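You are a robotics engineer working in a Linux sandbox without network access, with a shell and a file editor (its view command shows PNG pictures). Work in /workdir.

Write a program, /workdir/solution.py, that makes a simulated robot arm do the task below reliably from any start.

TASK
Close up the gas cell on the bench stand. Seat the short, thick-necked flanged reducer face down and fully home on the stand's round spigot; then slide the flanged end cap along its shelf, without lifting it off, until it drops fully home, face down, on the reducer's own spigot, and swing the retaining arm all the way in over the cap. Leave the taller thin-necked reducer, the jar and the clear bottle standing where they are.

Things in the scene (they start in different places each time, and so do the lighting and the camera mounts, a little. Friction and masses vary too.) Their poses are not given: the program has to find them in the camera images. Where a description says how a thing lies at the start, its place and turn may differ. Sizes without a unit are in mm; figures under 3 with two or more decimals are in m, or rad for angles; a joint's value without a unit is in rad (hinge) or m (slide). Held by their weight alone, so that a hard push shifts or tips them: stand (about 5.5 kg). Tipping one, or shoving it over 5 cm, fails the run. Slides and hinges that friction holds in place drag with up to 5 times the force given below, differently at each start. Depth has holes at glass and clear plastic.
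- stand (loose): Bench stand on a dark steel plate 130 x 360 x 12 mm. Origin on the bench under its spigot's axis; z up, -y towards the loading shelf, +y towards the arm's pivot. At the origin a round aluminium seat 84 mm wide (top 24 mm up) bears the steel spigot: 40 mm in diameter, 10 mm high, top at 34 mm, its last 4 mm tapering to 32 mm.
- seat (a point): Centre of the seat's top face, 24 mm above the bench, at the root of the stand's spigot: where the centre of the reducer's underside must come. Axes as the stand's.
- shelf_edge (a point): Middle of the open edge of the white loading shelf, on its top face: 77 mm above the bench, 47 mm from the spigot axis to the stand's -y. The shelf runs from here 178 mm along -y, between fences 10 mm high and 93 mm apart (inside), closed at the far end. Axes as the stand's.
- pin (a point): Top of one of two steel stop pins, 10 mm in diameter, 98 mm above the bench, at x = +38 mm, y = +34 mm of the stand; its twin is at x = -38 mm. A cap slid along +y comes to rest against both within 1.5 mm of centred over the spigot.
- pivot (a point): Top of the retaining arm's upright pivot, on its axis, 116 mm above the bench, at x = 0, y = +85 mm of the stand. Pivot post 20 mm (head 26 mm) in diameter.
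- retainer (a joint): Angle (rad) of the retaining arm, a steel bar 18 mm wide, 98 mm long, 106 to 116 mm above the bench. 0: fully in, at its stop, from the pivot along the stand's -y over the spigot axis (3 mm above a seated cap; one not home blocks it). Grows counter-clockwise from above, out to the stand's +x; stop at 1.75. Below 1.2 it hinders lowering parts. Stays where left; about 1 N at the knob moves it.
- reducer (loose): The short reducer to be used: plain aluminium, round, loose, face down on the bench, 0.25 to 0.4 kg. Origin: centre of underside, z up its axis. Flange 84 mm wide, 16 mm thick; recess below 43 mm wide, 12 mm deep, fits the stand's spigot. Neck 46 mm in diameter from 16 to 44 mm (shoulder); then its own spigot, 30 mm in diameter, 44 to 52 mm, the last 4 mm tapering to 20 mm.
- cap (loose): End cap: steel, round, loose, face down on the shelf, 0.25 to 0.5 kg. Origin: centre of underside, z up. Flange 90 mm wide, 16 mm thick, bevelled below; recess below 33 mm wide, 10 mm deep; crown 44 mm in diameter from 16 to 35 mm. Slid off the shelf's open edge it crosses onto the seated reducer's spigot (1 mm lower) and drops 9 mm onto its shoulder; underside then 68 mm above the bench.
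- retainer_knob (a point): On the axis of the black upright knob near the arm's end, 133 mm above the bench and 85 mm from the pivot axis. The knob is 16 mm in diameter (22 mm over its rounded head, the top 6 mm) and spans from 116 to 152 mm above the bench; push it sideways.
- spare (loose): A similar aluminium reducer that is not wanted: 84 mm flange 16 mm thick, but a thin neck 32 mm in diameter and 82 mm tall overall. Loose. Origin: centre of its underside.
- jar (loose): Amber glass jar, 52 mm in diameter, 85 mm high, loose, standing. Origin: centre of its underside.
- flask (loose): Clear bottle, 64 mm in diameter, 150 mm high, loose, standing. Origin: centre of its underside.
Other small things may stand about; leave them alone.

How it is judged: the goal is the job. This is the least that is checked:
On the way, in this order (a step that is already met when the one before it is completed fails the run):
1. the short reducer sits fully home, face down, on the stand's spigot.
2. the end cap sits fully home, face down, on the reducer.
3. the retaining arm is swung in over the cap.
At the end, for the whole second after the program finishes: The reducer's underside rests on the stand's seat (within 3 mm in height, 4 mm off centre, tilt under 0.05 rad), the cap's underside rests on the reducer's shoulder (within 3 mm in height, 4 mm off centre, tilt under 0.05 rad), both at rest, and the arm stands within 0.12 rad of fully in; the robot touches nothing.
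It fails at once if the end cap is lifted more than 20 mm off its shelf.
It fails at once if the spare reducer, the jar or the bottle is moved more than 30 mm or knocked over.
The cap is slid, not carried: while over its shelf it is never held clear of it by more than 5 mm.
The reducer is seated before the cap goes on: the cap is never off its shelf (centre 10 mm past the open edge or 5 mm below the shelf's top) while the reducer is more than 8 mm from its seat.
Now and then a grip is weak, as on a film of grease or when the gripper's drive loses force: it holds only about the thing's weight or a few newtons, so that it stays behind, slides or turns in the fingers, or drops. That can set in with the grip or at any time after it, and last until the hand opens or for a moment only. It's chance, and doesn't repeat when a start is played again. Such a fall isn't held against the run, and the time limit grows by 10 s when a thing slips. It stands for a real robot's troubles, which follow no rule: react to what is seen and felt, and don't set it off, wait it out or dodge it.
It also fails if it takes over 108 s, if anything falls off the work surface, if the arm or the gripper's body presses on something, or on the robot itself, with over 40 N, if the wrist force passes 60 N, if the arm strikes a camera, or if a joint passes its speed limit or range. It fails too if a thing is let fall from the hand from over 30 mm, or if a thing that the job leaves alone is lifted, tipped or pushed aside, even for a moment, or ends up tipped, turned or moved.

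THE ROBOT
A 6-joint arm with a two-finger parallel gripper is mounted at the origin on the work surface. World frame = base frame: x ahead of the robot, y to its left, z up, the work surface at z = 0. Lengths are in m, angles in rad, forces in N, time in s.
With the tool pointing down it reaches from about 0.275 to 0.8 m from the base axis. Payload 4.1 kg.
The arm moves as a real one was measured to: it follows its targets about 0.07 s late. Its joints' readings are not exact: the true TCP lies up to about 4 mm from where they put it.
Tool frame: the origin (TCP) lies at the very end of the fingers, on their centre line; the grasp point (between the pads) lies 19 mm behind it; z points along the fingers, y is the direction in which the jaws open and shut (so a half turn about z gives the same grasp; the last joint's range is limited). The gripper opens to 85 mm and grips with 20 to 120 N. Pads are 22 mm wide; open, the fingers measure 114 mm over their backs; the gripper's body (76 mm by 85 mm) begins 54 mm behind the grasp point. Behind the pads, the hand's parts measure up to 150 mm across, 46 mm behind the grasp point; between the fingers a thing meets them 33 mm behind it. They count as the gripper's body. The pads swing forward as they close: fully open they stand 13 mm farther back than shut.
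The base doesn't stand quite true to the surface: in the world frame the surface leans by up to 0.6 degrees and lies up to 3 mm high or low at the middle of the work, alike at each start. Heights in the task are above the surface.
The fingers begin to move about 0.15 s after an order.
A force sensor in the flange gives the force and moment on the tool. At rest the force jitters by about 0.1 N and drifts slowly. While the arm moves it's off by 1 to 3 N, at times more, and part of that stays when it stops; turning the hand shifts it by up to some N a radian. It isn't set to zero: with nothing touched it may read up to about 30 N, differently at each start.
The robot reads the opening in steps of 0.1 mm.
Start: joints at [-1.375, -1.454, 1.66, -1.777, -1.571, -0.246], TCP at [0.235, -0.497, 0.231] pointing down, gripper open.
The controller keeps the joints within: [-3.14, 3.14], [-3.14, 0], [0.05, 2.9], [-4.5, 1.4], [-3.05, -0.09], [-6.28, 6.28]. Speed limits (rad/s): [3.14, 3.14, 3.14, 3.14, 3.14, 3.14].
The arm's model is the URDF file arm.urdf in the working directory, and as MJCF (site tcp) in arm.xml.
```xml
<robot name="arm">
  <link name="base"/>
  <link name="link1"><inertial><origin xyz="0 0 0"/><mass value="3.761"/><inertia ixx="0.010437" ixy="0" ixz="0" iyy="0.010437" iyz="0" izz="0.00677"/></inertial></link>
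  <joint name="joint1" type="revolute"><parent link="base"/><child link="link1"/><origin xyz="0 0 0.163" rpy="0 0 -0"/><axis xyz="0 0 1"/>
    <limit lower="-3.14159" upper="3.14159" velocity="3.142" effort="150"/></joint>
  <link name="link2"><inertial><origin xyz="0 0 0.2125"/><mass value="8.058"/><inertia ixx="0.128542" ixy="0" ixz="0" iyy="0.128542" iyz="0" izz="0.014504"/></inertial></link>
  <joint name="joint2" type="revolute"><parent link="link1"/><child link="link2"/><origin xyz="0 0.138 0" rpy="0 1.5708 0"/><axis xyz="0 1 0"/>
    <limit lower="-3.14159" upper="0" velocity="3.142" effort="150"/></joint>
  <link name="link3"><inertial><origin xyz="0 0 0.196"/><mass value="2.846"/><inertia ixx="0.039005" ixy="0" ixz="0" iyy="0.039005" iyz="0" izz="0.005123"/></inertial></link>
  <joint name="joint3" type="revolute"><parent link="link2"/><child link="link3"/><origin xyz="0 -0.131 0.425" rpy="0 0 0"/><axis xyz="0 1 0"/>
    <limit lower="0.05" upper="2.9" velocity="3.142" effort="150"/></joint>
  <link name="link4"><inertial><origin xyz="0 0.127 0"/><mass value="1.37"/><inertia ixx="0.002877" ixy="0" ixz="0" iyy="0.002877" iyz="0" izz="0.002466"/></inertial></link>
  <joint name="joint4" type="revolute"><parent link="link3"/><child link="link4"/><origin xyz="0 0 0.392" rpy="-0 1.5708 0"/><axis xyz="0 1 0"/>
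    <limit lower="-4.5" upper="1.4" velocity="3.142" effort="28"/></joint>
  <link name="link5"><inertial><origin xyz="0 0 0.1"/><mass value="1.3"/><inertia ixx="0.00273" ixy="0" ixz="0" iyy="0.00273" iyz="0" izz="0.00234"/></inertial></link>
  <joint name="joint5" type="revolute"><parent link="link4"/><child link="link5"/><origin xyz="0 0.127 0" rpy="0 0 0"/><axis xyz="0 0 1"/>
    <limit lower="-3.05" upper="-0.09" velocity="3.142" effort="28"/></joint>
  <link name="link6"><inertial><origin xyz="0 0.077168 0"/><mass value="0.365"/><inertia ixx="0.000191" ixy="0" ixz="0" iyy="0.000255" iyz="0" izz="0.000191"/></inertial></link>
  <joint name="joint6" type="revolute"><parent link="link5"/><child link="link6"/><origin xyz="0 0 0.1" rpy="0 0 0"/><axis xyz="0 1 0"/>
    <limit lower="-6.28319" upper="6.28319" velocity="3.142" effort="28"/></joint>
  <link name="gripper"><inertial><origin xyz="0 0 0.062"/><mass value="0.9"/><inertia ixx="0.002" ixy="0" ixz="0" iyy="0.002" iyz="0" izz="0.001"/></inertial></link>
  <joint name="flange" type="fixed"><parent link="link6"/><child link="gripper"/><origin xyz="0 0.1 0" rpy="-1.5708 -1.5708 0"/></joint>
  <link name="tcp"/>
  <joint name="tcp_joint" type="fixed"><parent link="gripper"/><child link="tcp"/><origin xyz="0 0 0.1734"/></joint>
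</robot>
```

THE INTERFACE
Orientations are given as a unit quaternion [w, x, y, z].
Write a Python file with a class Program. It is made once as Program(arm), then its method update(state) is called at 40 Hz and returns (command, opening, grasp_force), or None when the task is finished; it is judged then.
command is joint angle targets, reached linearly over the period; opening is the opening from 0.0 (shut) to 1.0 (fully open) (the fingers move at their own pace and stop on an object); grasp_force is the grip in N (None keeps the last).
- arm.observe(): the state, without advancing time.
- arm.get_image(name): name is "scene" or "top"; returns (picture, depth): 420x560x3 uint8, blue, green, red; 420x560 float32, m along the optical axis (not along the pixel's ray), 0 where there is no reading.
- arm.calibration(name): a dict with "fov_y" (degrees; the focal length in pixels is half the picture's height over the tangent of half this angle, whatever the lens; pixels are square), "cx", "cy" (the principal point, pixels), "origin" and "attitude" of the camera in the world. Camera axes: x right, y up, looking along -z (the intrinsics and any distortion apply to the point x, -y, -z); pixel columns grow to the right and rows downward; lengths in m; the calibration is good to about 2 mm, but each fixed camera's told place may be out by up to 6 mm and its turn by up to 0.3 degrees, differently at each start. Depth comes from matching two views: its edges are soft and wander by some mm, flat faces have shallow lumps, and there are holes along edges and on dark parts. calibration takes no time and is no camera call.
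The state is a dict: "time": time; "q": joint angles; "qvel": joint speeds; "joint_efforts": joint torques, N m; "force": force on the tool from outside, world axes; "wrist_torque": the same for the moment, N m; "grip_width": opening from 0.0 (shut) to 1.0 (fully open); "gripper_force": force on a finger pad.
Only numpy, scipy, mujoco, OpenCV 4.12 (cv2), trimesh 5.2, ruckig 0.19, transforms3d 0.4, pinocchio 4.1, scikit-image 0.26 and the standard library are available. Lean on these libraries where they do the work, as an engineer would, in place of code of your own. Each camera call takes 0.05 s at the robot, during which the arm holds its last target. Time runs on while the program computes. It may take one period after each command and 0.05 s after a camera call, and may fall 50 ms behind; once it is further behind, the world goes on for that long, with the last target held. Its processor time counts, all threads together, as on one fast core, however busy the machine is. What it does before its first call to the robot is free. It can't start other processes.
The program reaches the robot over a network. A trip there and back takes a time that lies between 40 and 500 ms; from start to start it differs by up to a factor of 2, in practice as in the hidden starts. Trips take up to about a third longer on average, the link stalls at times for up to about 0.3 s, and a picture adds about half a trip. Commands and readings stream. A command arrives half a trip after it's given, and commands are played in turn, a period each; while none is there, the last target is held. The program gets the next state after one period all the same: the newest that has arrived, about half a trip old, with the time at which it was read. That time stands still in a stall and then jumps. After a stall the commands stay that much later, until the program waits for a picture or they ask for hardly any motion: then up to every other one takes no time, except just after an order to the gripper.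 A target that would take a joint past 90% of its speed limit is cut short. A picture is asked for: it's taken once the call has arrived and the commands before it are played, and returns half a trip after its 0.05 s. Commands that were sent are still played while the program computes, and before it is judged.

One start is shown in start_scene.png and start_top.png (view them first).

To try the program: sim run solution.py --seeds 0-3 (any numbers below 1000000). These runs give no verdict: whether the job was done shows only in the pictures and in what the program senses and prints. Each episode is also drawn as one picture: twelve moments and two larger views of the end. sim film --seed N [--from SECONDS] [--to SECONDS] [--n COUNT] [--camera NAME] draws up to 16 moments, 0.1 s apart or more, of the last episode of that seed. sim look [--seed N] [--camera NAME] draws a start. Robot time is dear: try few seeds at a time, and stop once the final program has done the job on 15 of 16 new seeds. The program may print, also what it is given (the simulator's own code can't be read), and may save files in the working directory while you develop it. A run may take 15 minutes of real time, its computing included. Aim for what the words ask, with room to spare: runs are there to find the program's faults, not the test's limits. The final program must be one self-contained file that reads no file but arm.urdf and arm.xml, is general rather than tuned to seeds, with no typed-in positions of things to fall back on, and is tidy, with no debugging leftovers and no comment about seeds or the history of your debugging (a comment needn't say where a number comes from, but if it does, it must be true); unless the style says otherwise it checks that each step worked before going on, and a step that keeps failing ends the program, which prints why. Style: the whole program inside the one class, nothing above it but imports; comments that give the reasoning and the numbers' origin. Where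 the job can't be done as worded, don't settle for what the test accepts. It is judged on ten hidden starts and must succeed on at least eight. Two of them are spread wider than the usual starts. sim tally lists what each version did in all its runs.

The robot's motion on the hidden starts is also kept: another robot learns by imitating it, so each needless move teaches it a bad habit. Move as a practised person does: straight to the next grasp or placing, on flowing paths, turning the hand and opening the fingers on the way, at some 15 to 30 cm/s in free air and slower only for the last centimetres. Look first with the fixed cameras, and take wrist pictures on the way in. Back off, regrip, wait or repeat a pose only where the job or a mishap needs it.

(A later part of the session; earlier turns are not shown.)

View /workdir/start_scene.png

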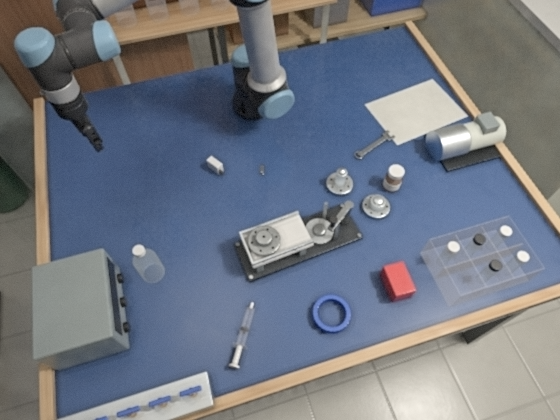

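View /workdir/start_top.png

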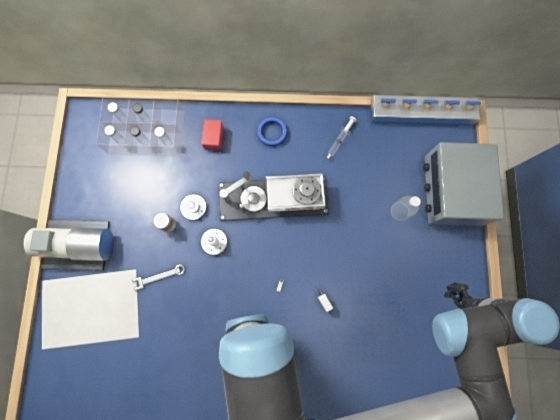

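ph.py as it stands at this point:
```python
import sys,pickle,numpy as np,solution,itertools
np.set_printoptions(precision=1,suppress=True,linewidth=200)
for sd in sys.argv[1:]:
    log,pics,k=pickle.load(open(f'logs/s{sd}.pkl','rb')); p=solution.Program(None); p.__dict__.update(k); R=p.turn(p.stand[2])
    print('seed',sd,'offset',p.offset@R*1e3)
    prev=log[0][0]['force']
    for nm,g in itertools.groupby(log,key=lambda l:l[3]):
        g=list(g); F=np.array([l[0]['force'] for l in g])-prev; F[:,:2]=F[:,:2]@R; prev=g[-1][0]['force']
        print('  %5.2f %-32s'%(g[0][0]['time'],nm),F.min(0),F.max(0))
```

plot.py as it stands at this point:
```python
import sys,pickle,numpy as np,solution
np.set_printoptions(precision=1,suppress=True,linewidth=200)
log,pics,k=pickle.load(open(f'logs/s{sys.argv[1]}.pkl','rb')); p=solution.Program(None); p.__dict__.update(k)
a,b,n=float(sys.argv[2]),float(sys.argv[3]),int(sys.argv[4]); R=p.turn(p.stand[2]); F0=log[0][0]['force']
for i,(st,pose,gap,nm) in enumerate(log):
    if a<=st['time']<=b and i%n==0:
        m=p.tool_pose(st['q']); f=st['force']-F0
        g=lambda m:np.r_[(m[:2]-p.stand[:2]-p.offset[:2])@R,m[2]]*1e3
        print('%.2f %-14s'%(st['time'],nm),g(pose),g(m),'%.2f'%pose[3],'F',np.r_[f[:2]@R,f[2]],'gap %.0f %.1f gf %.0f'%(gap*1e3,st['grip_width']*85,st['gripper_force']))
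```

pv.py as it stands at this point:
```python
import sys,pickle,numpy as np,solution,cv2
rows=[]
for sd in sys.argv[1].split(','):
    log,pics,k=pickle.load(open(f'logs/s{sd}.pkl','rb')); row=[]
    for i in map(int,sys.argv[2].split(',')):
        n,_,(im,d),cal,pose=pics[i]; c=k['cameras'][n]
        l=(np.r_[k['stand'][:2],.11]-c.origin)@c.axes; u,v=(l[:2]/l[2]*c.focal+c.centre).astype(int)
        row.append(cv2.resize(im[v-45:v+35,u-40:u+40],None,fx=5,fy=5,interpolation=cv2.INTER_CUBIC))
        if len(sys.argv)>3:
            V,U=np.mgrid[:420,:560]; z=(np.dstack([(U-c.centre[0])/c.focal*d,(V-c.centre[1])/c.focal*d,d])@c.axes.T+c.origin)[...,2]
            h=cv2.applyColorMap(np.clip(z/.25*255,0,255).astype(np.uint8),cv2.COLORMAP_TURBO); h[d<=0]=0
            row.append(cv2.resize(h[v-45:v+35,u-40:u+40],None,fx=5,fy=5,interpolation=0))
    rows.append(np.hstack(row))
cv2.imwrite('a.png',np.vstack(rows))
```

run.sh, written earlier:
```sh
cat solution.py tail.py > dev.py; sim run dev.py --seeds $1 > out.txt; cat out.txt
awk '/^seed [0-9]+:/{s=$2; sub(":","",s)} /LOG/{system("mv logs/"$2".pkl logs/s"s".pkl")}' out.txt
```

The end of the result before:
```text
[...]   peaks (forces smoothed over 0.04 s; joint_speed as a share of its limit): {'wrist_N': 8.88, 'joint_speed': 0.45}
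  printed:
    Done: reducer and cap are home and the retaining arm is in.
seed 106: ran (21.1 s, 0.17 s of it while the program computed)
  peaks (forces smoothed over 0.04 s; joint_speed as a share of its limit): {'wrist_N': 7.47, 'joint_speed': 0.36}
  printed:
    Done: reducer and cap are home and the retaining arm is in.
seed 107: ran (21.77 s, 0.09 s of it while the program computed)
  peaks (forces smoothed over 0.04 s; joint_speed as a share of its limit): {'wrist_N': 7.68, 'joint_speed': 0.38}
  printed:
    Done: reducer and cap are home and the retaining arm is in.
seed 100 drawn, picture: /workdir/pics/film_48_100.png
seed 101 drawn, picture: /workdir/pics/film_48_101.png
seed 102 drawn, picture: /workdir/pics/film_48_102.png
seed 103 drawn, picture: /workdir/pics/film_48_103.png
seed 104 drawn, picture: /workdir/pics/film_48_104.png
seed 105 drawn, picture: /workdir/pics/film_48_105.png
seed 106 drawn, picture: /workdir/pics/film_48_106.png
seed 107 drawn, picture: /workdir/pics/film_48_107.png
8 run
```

```bash
cd /workdir; sim run solution.py --seeds 108-115 | grep -v drawn; python3 - <<'E'
import cv2,glob,numpy as np
ims=[]
for s in range(100,116):
    im=cv2.imread(glob.glob(f'pics/film_*_{s}.png')[0])[675:,600:][130:370,130:500].copy()
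    im=cv2.resize(im,None,fx=1.35,fy=1.35,interpolation=cv2.INTER_CUBIC); cv2.putText(im,str(s),(3,18),0,.6,(0,255,255),2); ims.append(im)
cv2.imwrite('a.png',np.vstack([np.hstack(ims[i:i+4]) for i in range(0,16,4)]))
E
sim tally | tail -30
```

View /workdir/a.png

```text
seed 108: ran (22.12 s, 0.12 s of it while the program computed)
  peaks (forces smoothed over 0.04 s; joint_speed as a share of its limit): {'wrist_N': 7.25, 'joint_speed': 0.37}
  printed:
    Done: reducer and cap are home and the retaining arm is in.
seed 109: ran (23.34 s, 0.23 s of it while the program computed)
  peaks (forces smoothed over 0.04 s; joint_speed as a share of its limit): {'wrist_N': 9.72, 'joint_speed': 0.36}
  printed:
    Done: reducer and cap are home and the retaining arm is in.
seed 110: ran (23.37 s, 0.19 s of it while the program computed)
  peaks (forces smoothed over 0.04 s; joint_speed as a share of its limit): {'wrist_N': 20.27, 'joint_speed': 0.36}
  printed:
    Done: reducer and cap are home and the retaining arm is in.
seed 111: ran (25.81 s, 0.11 s of it while the program computed)
  peaks (forces smoothed over 0.04 s; joint_speed as a share of its limit): {'wrist_N': 8.71, 'joint_speed': 0.35}
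  printed:
    reducer: it slipped in the fingers
    Done: reducer and cap are home and the retaining arm is in.
seed 112: ran (22.22 s, 0.1 s of it while the program computed)
  peaks (forces smoothed over 0.04 s; joint_speed as a share of its limit): {'wrist_N': 11.47, 'joint_speed': 0.39}
  printed:
    Done: reducer and cap are home and the retaining arm is in.
seed 113: ran (28.74 s, 0.09 s of it while the program computed)
  peaks (forces smoothed over 0.04 s; joint_speed as a share of its limit): {'wrist_N': 25.05, 'joint_speed': 0.47}
  printed:
    cap: it is not home on the reducer
    cap: it is not home on the reducer
    cap: it is not home on the reducer
    cap: it is not home on the reducer
    Stopped: the step with the cap keeps failing (it is not home on the reducer)
seed 114: ran (21.95 s, 0.09 s of it while the program computed)
  peaks (forces smoothed over 0.04 s; joint_speed as a share of its limit): {'wrist_N': 9.4, 'joint_speed': 0.36}
  printed:
    Done: reducer and cap are home and the retaining arm is in.
seed 115: ran (22.66 s, 0.18 s of it while the program computed)
  peaks (forces smoothed over 0.04 s; joint_speed as a share of its limit): {'wrist_N': 10.31, 'joint_speed': 0.35}
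  printed:
    Done: reducer and cap are home and the retaining arm is in.
8 run
version 1, cap.py: 2 runs, on seeds 0-1; peak wrist force 0 N, highest fall 0 mm, largest shift of a thing to be left alone 0 mm
version 2, cap.py: 12 runs, on seeds 0-11; peak wrist force 0 N, highest fall 0 mm, largest shift of a thing to be left alone 0 mm
version 3, dev.py: 1 runs, on seeds 0; peak wrist force 49 N, highest fall 0 mm, largest shift of a thing to be left alone 0 mm
version 4, dev.py: 3 runs, on seeds 0-2; peak wrist force 15 N, highest fall 3 mm, largest shift of a thing to be left alone 0 mm
version 5, dev.py: 9 runs, on seeds 3-11; peak wrist force 15 N, highest fall 4 mm, largest shift of a thing to be left alone 0 mm
version 6, dev_stay.py: 1 runs, on seeds 20; peak wrist force 7 N, highest fall 2 mm, largest shift of a thing to be left alone 0 mm
version 7, dev_low.py: 1 runs, on seeds 21; peak wrist force 20 N, highest fall 3 mm, largest shift of a thing to be left alone 0 mm
version 8, dev_capstay.py: 1 runs, on seeds 22; peak wrist force 10 N, highest fall 3 mm, largest shift of a thing to be left alone 0 mm
version 9, dev_capshort.py: 1 runs, on seeds 23; peak wrist force 8 N, highest fall 2 mm, largest shift of a thing to be left alone 0 mm
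version 10, dev_putback.py: 1 runs, on seeds 24; peak wrist force 22 N, highest fall 2 mm, largest shift of a thing to be left alone 0 mm
version 11, dev.py: 8 runs, on seeds 30-37; peak wrist force 12 N, highest fall 4 mm, largest shift of a thing to be left alone 0 mm
version 12, solution.py as it stands: 16 runs, on seeds 100-115; peak wrist force 25 N, highest fall 4 mm, largest shift of a thing to be left alone 0 mm
```

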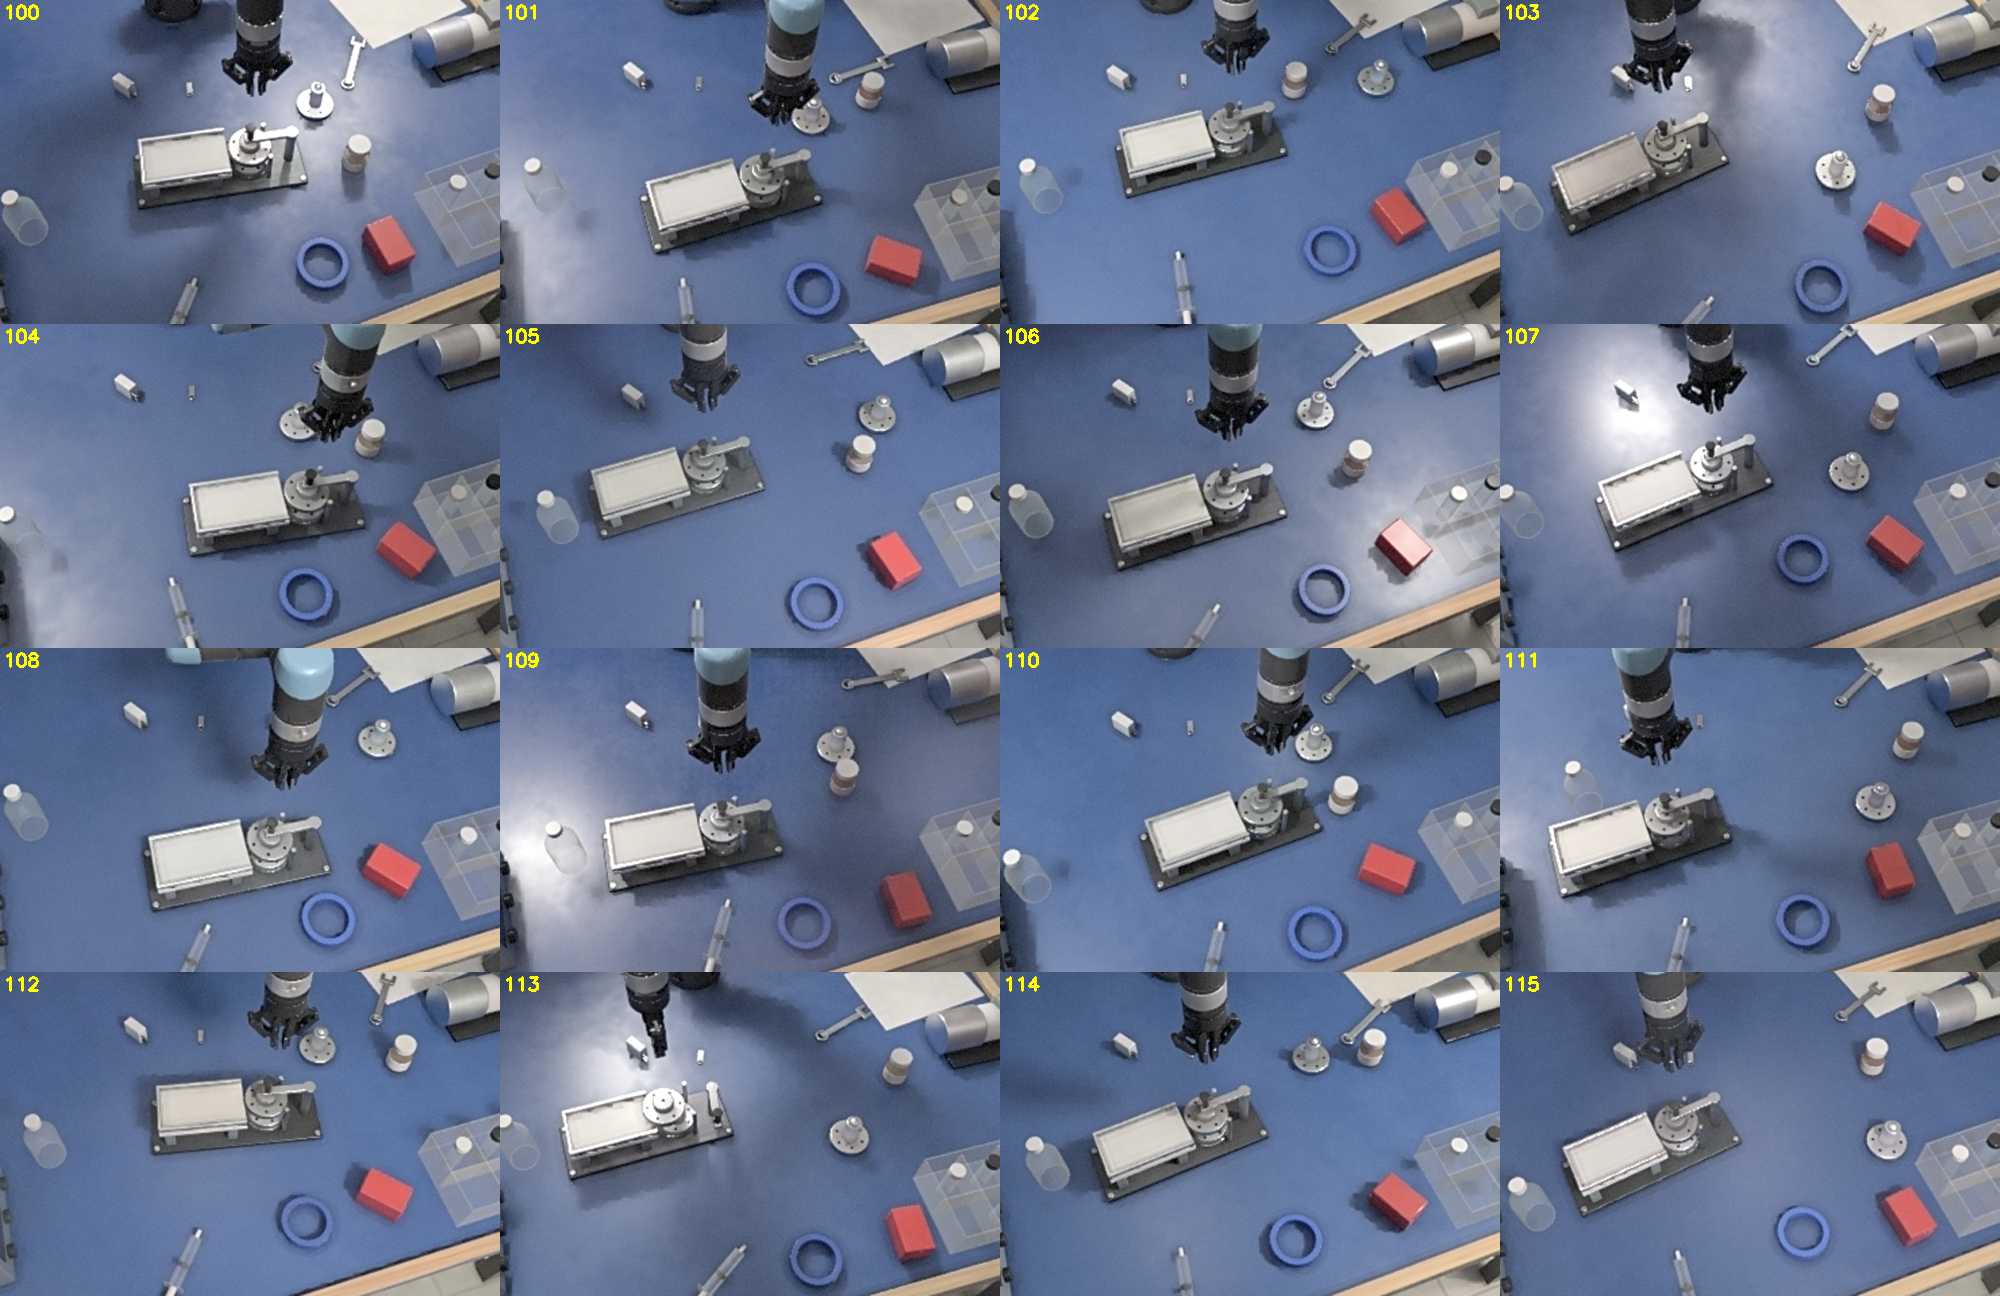

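```bash
cd /workdir; bash run.sh 113; python3 ph.py 113; python3 plot.py 113 11.5 20 3 | cut -c1-140; python3 pv.py 113 3,4,5,6
```

View /workdir/a.png

```text
seed 113: ran (21.01 s, 0.12 s of it while the program computed)
  peaks (forces smoothed over 0.04 s; joint_speed as a share of its limit): {'wrist_N': 10.83, 'joint_speed': 0.47}
  printed:
    Done: reducer and cap are home and the retaining arm is in.
    LOG 7362
seed 113 drawn, picture: /workdir/pics/film_57_113.png
1 run
seed 113 offset [ 0.4 -1.5]
   0.00 fit_reducer/go                   [-3.  -6.7 -3.7] [2.5 1.7 3.2]
   5.34 fit_reducer/grip/wait            [ 0.2 -1.1 -0.4] [10.4 -0.3  5.5]
   5.67 fit_reducer/go                   [-11.9  -2.9 -12.2] [-6.7  2.8 11. ]
  10.34 fit_reducer/let_go/wait          [ 0.3 -0.3 -0.5] [0.9 0.  2.9]
  10.67 slide_cap/go                     [-2.  -2.2 -2.9] [1.2 2.5 2.4]
  12.07 slide_cap/grip/wait              [-0.7 -0.7 -0.9] [ 0.2 -0.3 -0.5]
  12.38 slide_cap/go                     [-4.7 -3.7 -4.2] [ 3.   3.3 13.8]
  14.53 slide_cap/let_go/wait            [-0.4 -0.3 -0.9] [0.1 0.3 2.7]
  14.85 close_retainer/go                [ -2.3 -10.4  -2.9] [7.9 4.  4. ]
  18.36 close_retainer/stand_back/go     [-8.5 -0.5 -3.8] [2.2 6.2 5. ]
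  19.41                                  [-0.9 -0.2  0.2] [-0.9 -0.2  0.2]
11.57 slide_cap/go   [   1.6 -118.7  121.8] [  1.1 -66.4 125.2] -1.53 F [0.2 1.8 1.9] gap 68 68.0 gf 0
11.64 slide_cap/go   [   1.8 -131.6  116.1] [  1.3 -86.6 125. ] -1.53 F [ 0.2 -0.9  0.7] gap 68 68.0 gf 0
11.72 slide_cap/go   [   1.9 -138.3  108.8] [   1.5 -105.5  123.9] -1.53 F [-1.5 -0.7 -0.7] gap 68 68.0 gf 0
11.78 slide_cap/go   [   1.9 -140.   102.2] [   1.7 -120.2  121.2] -1.53 F [ 1.1 -0.6  0.4] gap 68 68.0 gf 0
11.87 slide_cap/go   [   1.9 -140.    97.7] [   1.8 -133.4  114.6] -1.53 F [ 0.4 -1.6  0.8] gap 68 68.0 gf 0
11.94 slide_cap/go   [   1.9 -140.    95.8] [   1.8 -138.9  107.2] -1.53 F [-0.5  0.1  0.4] gap 0 68.0 gf 0
12.02 slide_cap/go   [   1.9 -140.    95.5] [   1.7 -140.   100.9] -1.53 F [-0.4 -0.1 -0. ] gap 0 68.0 gf 0
12.32 slide_cap/grip/wait [   1.9 -140.    95.5] [   1.9 -140.    95.5] -1.53 F [-1.1 -0.7  0.5] gap 0 50.1 gf 0
12.40 slide_cap/go   [   1.9 -139.9   95.5] [   1.9 -140.1   95.6] -1.53 F [-3.1  1.   4.9] gap 0 42.8 gf 20
12.47 slide_cap/go   [   1.9 -138.4   95.5] [   1.9 -140.1   95.7] -1.53 F [-2.7  0.5  3.6] gap 0 42.8 gf 20
12.55 slide_cap/go   [   1.8 -133.7   95.5] [   1.9 -140.    95.7] -1.53 F [-2.5  0.5  3. ] gap 0 42.8 gf 20
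12.62 slide_cap/go   [   1.7 -126.3   95.5] [   1.9 -139.8   95.7] -1.53 F [-0.4 -4.1  0.5] gap 0 42.6 gf 20
12.70 slide_cap/go   [   1.5 -118.    95.5] [   1.8 -137.7   95.6] -1.53 F [ 0.6 -4.5  0.9] gap 0 42.6 gf 20
12.78 slide_cap/go   [   1.4 -109.8   95.5] [   1.7 -132.5   95.6] -1.53 F [ 0.4 -2.4  1.3] gap 0 42.6 gf 20
12.85 slide_cap/go   [   1.3 -101.5   95.5] [   1.6 -124.8   95.6] -1.53 F [ 0.2 -3.2  1.3] gap 0 42.6 gf 20
12.93 slide_cap/go   [  1.2 -93.3  95.5] [   1.5 -116.5   95.6] -1.53 F [-1.  -2.7 -0.8] gap 0 42.6 gf 20
12.99 slide_cap/go   [  1.1 -85.   95.5] [   1.4 -109.1   95.6] -1.53 F [ 0.2 -1.6 -0.4] gap 0 42.6 gf 20
13.07 slide_cap/go   [  0.9 -76.8  95.5] [  1.2 -99.9  95.5] -1.53 F [-0.  -2.3 -1. ] gap 0 42.6 gf 20
13.15 slide_cap/go   [  0.8 -68.5  95.5] [  1.1 -91.7  95.5] -1.53 F [ 0.8 -2.8  0.6] gap 0 42.6 gf 20
13.22 slide_cap/go   [  0.7 -60.3  95.4] [  1.  -83.4  95.5] -1.53 F [-0.  -1.9 -1.2] gap 0 42.6 gf 20
13.30 slide_cap/go   [  0.6 -52.   95.4] [  0.8 -75.2  95.4] -1.53 F [ 0.2 -2.4  0.1] gap 0 42.6 gf 21
13.37 slide_cap/go   [  0.4 -43.8  95.4] [  0.7 -67.8  95.4] -1.53 F [ 0.4 -1.1  0.7] gap 0 42.6 gf 21
13.45 slide_cap/go   [  0.3 -35.6  95.4] [  0.6 -58.7  95.5] -1.53 F [ 1.2 -4.  -0.9] gap 0 42.6 gf 21
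13.53 slide_cap/go   [  0.2 -27.3  95.4] [  0.5 -50.4  95.4] -1.53 F [ 0.2 -2.   0. ] gap 0 42.6 gf 21
13.60 slide_cap/go   [  0.1 -19.8  95.4] [  0.3 -42.1  95.3] -1.53 F [-0.2 -1.  -1.3] gap 0 42.6 gf 21
13.68 slide_cap/go   [  0.  -14.2  95.3] [  0.2 -33.8  95.3] -1.53 F [ 0.3 -1.8 -2. ] gap 0 42.6 gf 21
13.75 slide_cap/go   [ -0.  -10.9  95.3] [  0.  -25.6  95.2] -1.53 F [ 0.  -0.6 -3. ] gap 0 42.6 gf 21
13.82 slide_cap/go   [-0.  -8.6 95.3] [ -0.1 -18.4  95.1] -1.53 F [-0.7 -0.8 -2.9] gap 0 42.6 gf 21
13.90 slide_cap/go   [-0.  -6.4 95.2] [ -0.1 -13.3  95.1] -1.53 F [ 0.9 -0.3 -3. ] gap 0 42.6 gf 21
13.97 slide_cap/go   [-0.  -4.3 95.2] [ -0.1 -10.3  95.1] -1.53 F [ 0.8 -0.6 -3.2] gap 0 42.6 gf 21
14.04 slide_cap/go   [-0.  -2.8 95.2] [-0.2 -8.2 95. ] -1.53 F [ 0.4 -1.3 -3.4] gap 0 42.6 gf 21
14.12 slide_cap/go   [-0.  -1.7 95.1] [-0.2 -5.8 95. ] -1.53 F [-0.2 -1.2 -3.1] gap 0 42.6 gf 21
14.20 slide_cap/go   [-0.  -0.8 95.1] [-0.2 -3.9 95. ] -1.53 F [-0.  -1.1 -2.8] gap 0 42.6 gf 21
14.28 slide_cap/go   [-0.   0.1 95.1] [-0.2 -2.4 94.9] -1.53 F [ 0.5 -0.6 -2.8] gap 0 42.6 gf 21
14.35 slide_cap/go   [-0.   0.6 95. ] [-0.2 -1.3 94.8] -1.53 F [ 0.2 -0.8 -2.9] gap 0 42.6 gf 21
14.43 slide_cap/go   [-0.   0.8 95. ] [-0.2 -0.4 94.8] -1.53 F [ 0.2 -1.4 -2.9] gap 0 42.6 gf 21
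14.49 slide_cap/go   [-0.   0.8 95. ] [-0.2  0.3 94.8] -1.53 F [ 0.  -0.9 -3.3] gap 0 42.6 gf 21
14.57 slide_cap/let_go/wait [-0.   0.8 95. ] [-0.2  0.8 94.7] -1.53 F [-0.3 -0.9 -3.5] gap 68 42.6 gf 21
14.65 slide_cap/let_go/wait [-0.   0.8 95. ] [-0.2  1.  94.7] -1.53 F [ 0.  -0.9 -3.9] gap 68 42.6 gf 21
14.72 slide_cap/let_go/wait [-0.   0.8 95. ] [-0.2  1.  94.7] -1.53 F [ 0.  -0.9 -4.2] gap 68 42.6 gf 21
14.80 slide_cap/let_go/wait [-0.   0.8 95. ] [-0.2  1.  94.7] -1.53 F [ 0.1 -1.1 -4. ] gap 68 42.6 gf 21
15.11 close_retainer/go [-0.   0.8 95.2] [-0.   0.8 95. ] -1.53 F [-0.2 -0.7  0.3] gap 68 68.0 gf 0
15.18 close_retainer/go [-0.   0.8 98.3] [-0.   0.8 95. ] -1.53 F [-0.3 -0.7  0.2] gap 68 68.0 gf 0
15.26 close_retainer/go [ -0.    0.8 107.7] [-0.   0.8 95. ] -1.53 F [-0.1 -0.8  0.1] gap 68 68.0 gf 0
15.33 close_retainer/go [  0.    0.8 122.5] [-0.1  0.8 95.7] -1.53 F [-0.1 -0.7 -0.7] gap 68 68.0 gf 0
15.41 close_retainer/go [  0.6   1.5 138.8] [ -0.3   1.  100. ] -1.53 F [ 0.1 -0.7 -1.8] gap 68 68.0 gf 0
15.48 close_retainer/go [  2.9   4.2 154.4] [ -0.3   1.  110.5] -1.53 F [-0.2 -1.2 -0.7] gap 10 68.0 gf 0
15.56 close_retainer/go [  8.1  10.5 167.6] [  0.    1.  125.8] -1.54 F [ 1.5 -1.1 -0.1] gap 10 68.0 gf 0
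15.63 close_retainer/go [ 16.3  20.3 176.5] [  1.    2.  142.2] -1.56 F [ 0.4 -2.   0.9] gap 10 68.0 gf 0
15.71 close_retainer/go [ 27.   33.1 180.8] [  4.1   5.4 157.4] -1.58 F [-1.3 -0.8  0.9] gap 10 68.0 gf 0
15.78 close_retainer/go [ 39.5  48.  181.9] [  9.2  11.4 168.6] -1.60 F [-0.9 -1.6  0.6] gap 10 66.6 gf 0
15.86 close_retainer/go [ 52.6  63.7 181.8] [ 18.8  22.8 177.8] -1.62 F [-0.4 -0.1  1.3] gap 10 55.0 gf 0
15.93 close_retainer/go [ 64.8  78.3 180.2] [ 29.9  36.1 181.3] -1.64 F [-0.3  0.1  2.9] gap 10 43.8 gf 0
16.01 close_retainer/go [ 75.   90.5 175.1] [ 42.5  51.3 182.1] -1.66 F [ 0.5 -2.3  3.4] gap 10 32.5 gf 0
16.08 close_retainer/go [ 82.7  99.7 165.2] [ 55.4  66.8 181.7] -1.67 F [ 2.2 -0.6  1.4] gap 10 21.2 gf 0
16.16 close_retainer/go [ 87.3 105.2 152.1] [ 67.2  80.9 179.4] -1.68 F [0.6 0.8 1.3] gap 10 10.8 gf 0
16.23 close_retainer/go [ 89.  107.2 139.4] [ 77.   92.5 173.3] -1.68 F [ 0.3 -0.4  1.8] gap 10 9.9 gf 0
16.31 close_retainer/go [ 89.2 106.1 130.9] [ 83.9 101.  162.5] -1.68 F [ 0.2 -0.6  1.5] gap 10 9.9 gf 0
16.38 close_retainer/go [ 88.7 102.6 127.5] [ 87.8 105.8 149.3] -1.68 F [ 0.4  0.7 -0. ] gap 10 9.9 gf 0
16.46 close_retainer/go [ 88.   97.5 127. ] [ 89.  107.2 137.3] -1.69 F [ 0.6 -0.7 -0.5] gap 10 9.9 gf 0
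16.53 close_retainer/go [ 87.5  91.3 127. ] [ 88.8 105.6 129.9] -1.72 F [-0.1  0.3 -0.5] gap 10 9.9 gf 0
16.61 close_retainer/go [ 87.3  83.8 127. ] [ 88.3 101.6 127.2] -1.79 F [ 0.7 -0.4  0.1] gap 10 9.9 gf 0
16.68 close_retainer/go [ 86.7  75.7 127. ] [ 87.8  96.2 126.8] -1.88 F [ 0.9 -0.1  1.5] gap 10 9.9 gf 0
16.75 close_retainer/go [ 85.5  67.6 127. ] [ 87.5  90.5 126.9] -1.97 F [-0.1 -1.1  1.3] gap 10 9.9 gf 0
16.83 close_retainer/go [ 83.5  59.6 127. ] [ 87.3  82.4 127. ] -2.07 F [4.  2.  1.7] gap 10 9.9 gf 2
16.91 close_retainer/go [ 80.7  51.9 127. ] [ 86.7  74.3 127. ] -2.16 F [4.9 1.7 0. ] gap 10 9.9 gf 2
16.98 close_retainer/go [ 77.2  44.4 127. ] [ 85.4  66.1 127.1] -2.26 F [ 5.4  0.4 -0.8] gap 10 9.9 gf 2
17.06 close_retainer/go [ 73.1  37.4 127. ] [ 83.2  58.1 127.1] -2.35 F [ 5.8 -0.3  1.5] gap 10 9.9 gf 2
17.13 close_retainer/go [ 68.3  30.7 127. ] [ 80.4  50.4 127.1] -2.44 F [ 6.8 -0.8 -0.8] gap 10 9.9 gf 2
17.21 close_retainer/go [ 62.9  24.5 127. ] [ 76.7  42.9 127.1] -2.54 F [ 5.5 -2.5 -2.6] gap 10 9.9 gf 3
17.28 close_retainer/go [ 56.9  18.9 127. ] [ 72.5  35.8 127.1] -2.63 F [ 6.8 -4.  -2.7] gap 10 10.1 gf 3
17.36 close_retainer/go [ 50.4  13.8 127. ] [ 67.5  29.2 127.1] -2.73 F [ 7.4 -5.2 -2.3] gap 10 10.1 gf 3
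17.43 close_retainer/go [ 43.5   9.4 127. ] [ 62.   23.  127.2] -2.82 F [ 6.4 -5.6 -2.7] gap 10 10.1 gf 3
17.51 close_retainer/go [ 36.4   5.7 127. ] [ 55.9  17.4 127.2] -2.91 F [ 6.6 -7.5 -3.3] gap 10 10.1 gf 3
17.58 close_retainer/go [ 30.5   3.1 127. ] [ 49.3  12.4 127.2] -2.99 F [ 7.  -8.3 -2.8] gap 10 10.1 gf 3
17.66 close_retainer/go [ 26.8   1.7 127. ] [ 42.3   8.  127.2] -3.03 F [ 5.9 -8.6 -2.9] gap 10 10.1 gf 3
17.73 close_retainer/go [ 24.7   1.1 127. ] [ 35.4   4.5 127.2] -3.06 F [ 4.4 -8.9 -3.3] gap 10 10.1 gf 3
17.81 close_retainer/go [ 23.2   0.6 127. ] [ 29.9   2.3 127.2] -3.07 F [ 3.8 -8.4 -2.4] gap 10 10.1 gf 3
17.88 close_retainer/go [ 22.2   0.3 127. ] [ 26.5   1.1 127.1] -3.09 F [ 3.4 -9.9 -2.7] gap 10 10.1 gf 3
17.96 close_retainer/go [ 21.6   0.2 127. ] [ 24.6   0.5 127.2] -3.09 F [ 3.9 -9.7 -2.4] gap 10 10.1 gf 3
18.03 close_retainer/go [ 21.   0. 127.] [ 23.2   0.  127.2] -3.10 F [ 3.1 -8.9 -2. ] gap 10 10.1 gf 3
18.11 close_retainer/go [ 20.5  -0.1 127. ] [ 22.3  -0.2 127.1] -3.11 F [ 3.  -8.4 -1.7] gap 10 10.1 gf 2
18.18 close_retainer/go [ 20.1  -0.2 127. ] [ 21.7  -0.3 127.1] -3.11 F [ 3.  -8.4 -1.2] gap 10 10.1 gf 2
18.26 close_retainer/go [ 20.   -0.2 127. ] [ 21.1  -0.5 127.1] -3.11 F [ 2.7 -8.3 -1.9] gap 10 10.1 gf 2
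18.33 close_retainer/go [ 20.   -0.2 127. ] [ 20.7  -0.6 127.2] -3.11 F [ 6.2 -8.7 -2.8] gap 10 10.1 gf 4
18.41 close_retainer/stand_back/go [ 20.2  -0.2 127.2] [ 20.6  -0.7 127.2] -3.11 F [ 7.7 -9.  -3.8] gap 10 10.1 gf 5
18.48 close_retainer/stand_back/go [ 21.4  -0.2 128.5] [ 20.5  -0.7 127.3] -3.11 F [ 8.2 -9.  -4. ] gap 10 10.1 gf 5
18.56 close_retainer/stand_back/go [ 24.1  -0.2 132.2] [ 20.5  -0.7 127.3] -3.11 F [ 8.3 -9.  -4.2] gap 10 10.1 gf 5
18.63 close_retainer/stand_back/go [ 26.7  -0.2 140.5] [ 20.8  -0.6 127.5] -3.11 F [ 4.9 -8.8 -6.6] gap 10 10.1 gf 4
18.71 close_retainer/stand_back/go [ 27.7  -0.2 153.8] [ 22.   -0.3 129. ] -3.11 F [-0.5 -3.5  0. ] gap 10 9.9 gf 0
18.78 close_retainer/stand_back/go [ 26.9  -0.1 169.7] [ 24.6  -0.2 133.7] -3.11 F [-1.5 -4.2 -1.6] gap 10 9.9 gf 0
18.86 close_retainer/stand_back/go [ 23.    0.4 185.2] [ 26.8  -0.1 143. ] -3.11 F [ 0.6 -3.8 -0.7] gap 10 9.9 gf 0
18.93 close_retainer/stand_back/go [ 14.5   1.5 198. ] [ 27.5  -0.1 155.3] -3.11 F [-0.5 -3.9 -0.7] gap 10 9.9 gf 0
19.01 close_retainer/stand_back/go [  1.6   3.2 206.1] [ 26.1  -0.1 173. ] -3.11 F [-0.2 -2.6  0.3] gap 10 9.9 gf 0
19.08 close_retainer/stand_back/go [-13.8   5.1 209.3] [ 21.3   0.5 188. ] -3.11 F [ 0.1 -4.5  0.1] gap 10 9.9 gf 0
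19.16 close_retainer/stand_back/go [-28.5   7.  210. ] [ 11.8   1.7 199.9] -3.11 F [ 0.1 -4.   1.5] gap 10 9.9 gf 0
19.23 close_retainer/stand_back/go [-38.    8.3 210. ] [  0.1   3.2 206.5] -3.11 F [-0.7 -2.6  0.7] gap 10 9.9 gf 0
19.31 close_retainer/stand_back/go [-41.2   8.7 210. ] [-17.    5.5 209.7] -3.11 F [-1.1 -5.7  0.2] gap 10 9.9 gf 0
19.38 close_retainer/stand_back/go [-41.4   8.7 210. ] [-30.6   7.3 210.1] -3.11 F [-1.6 -3.2  0.2] gap 10 9.9 gf 0
```

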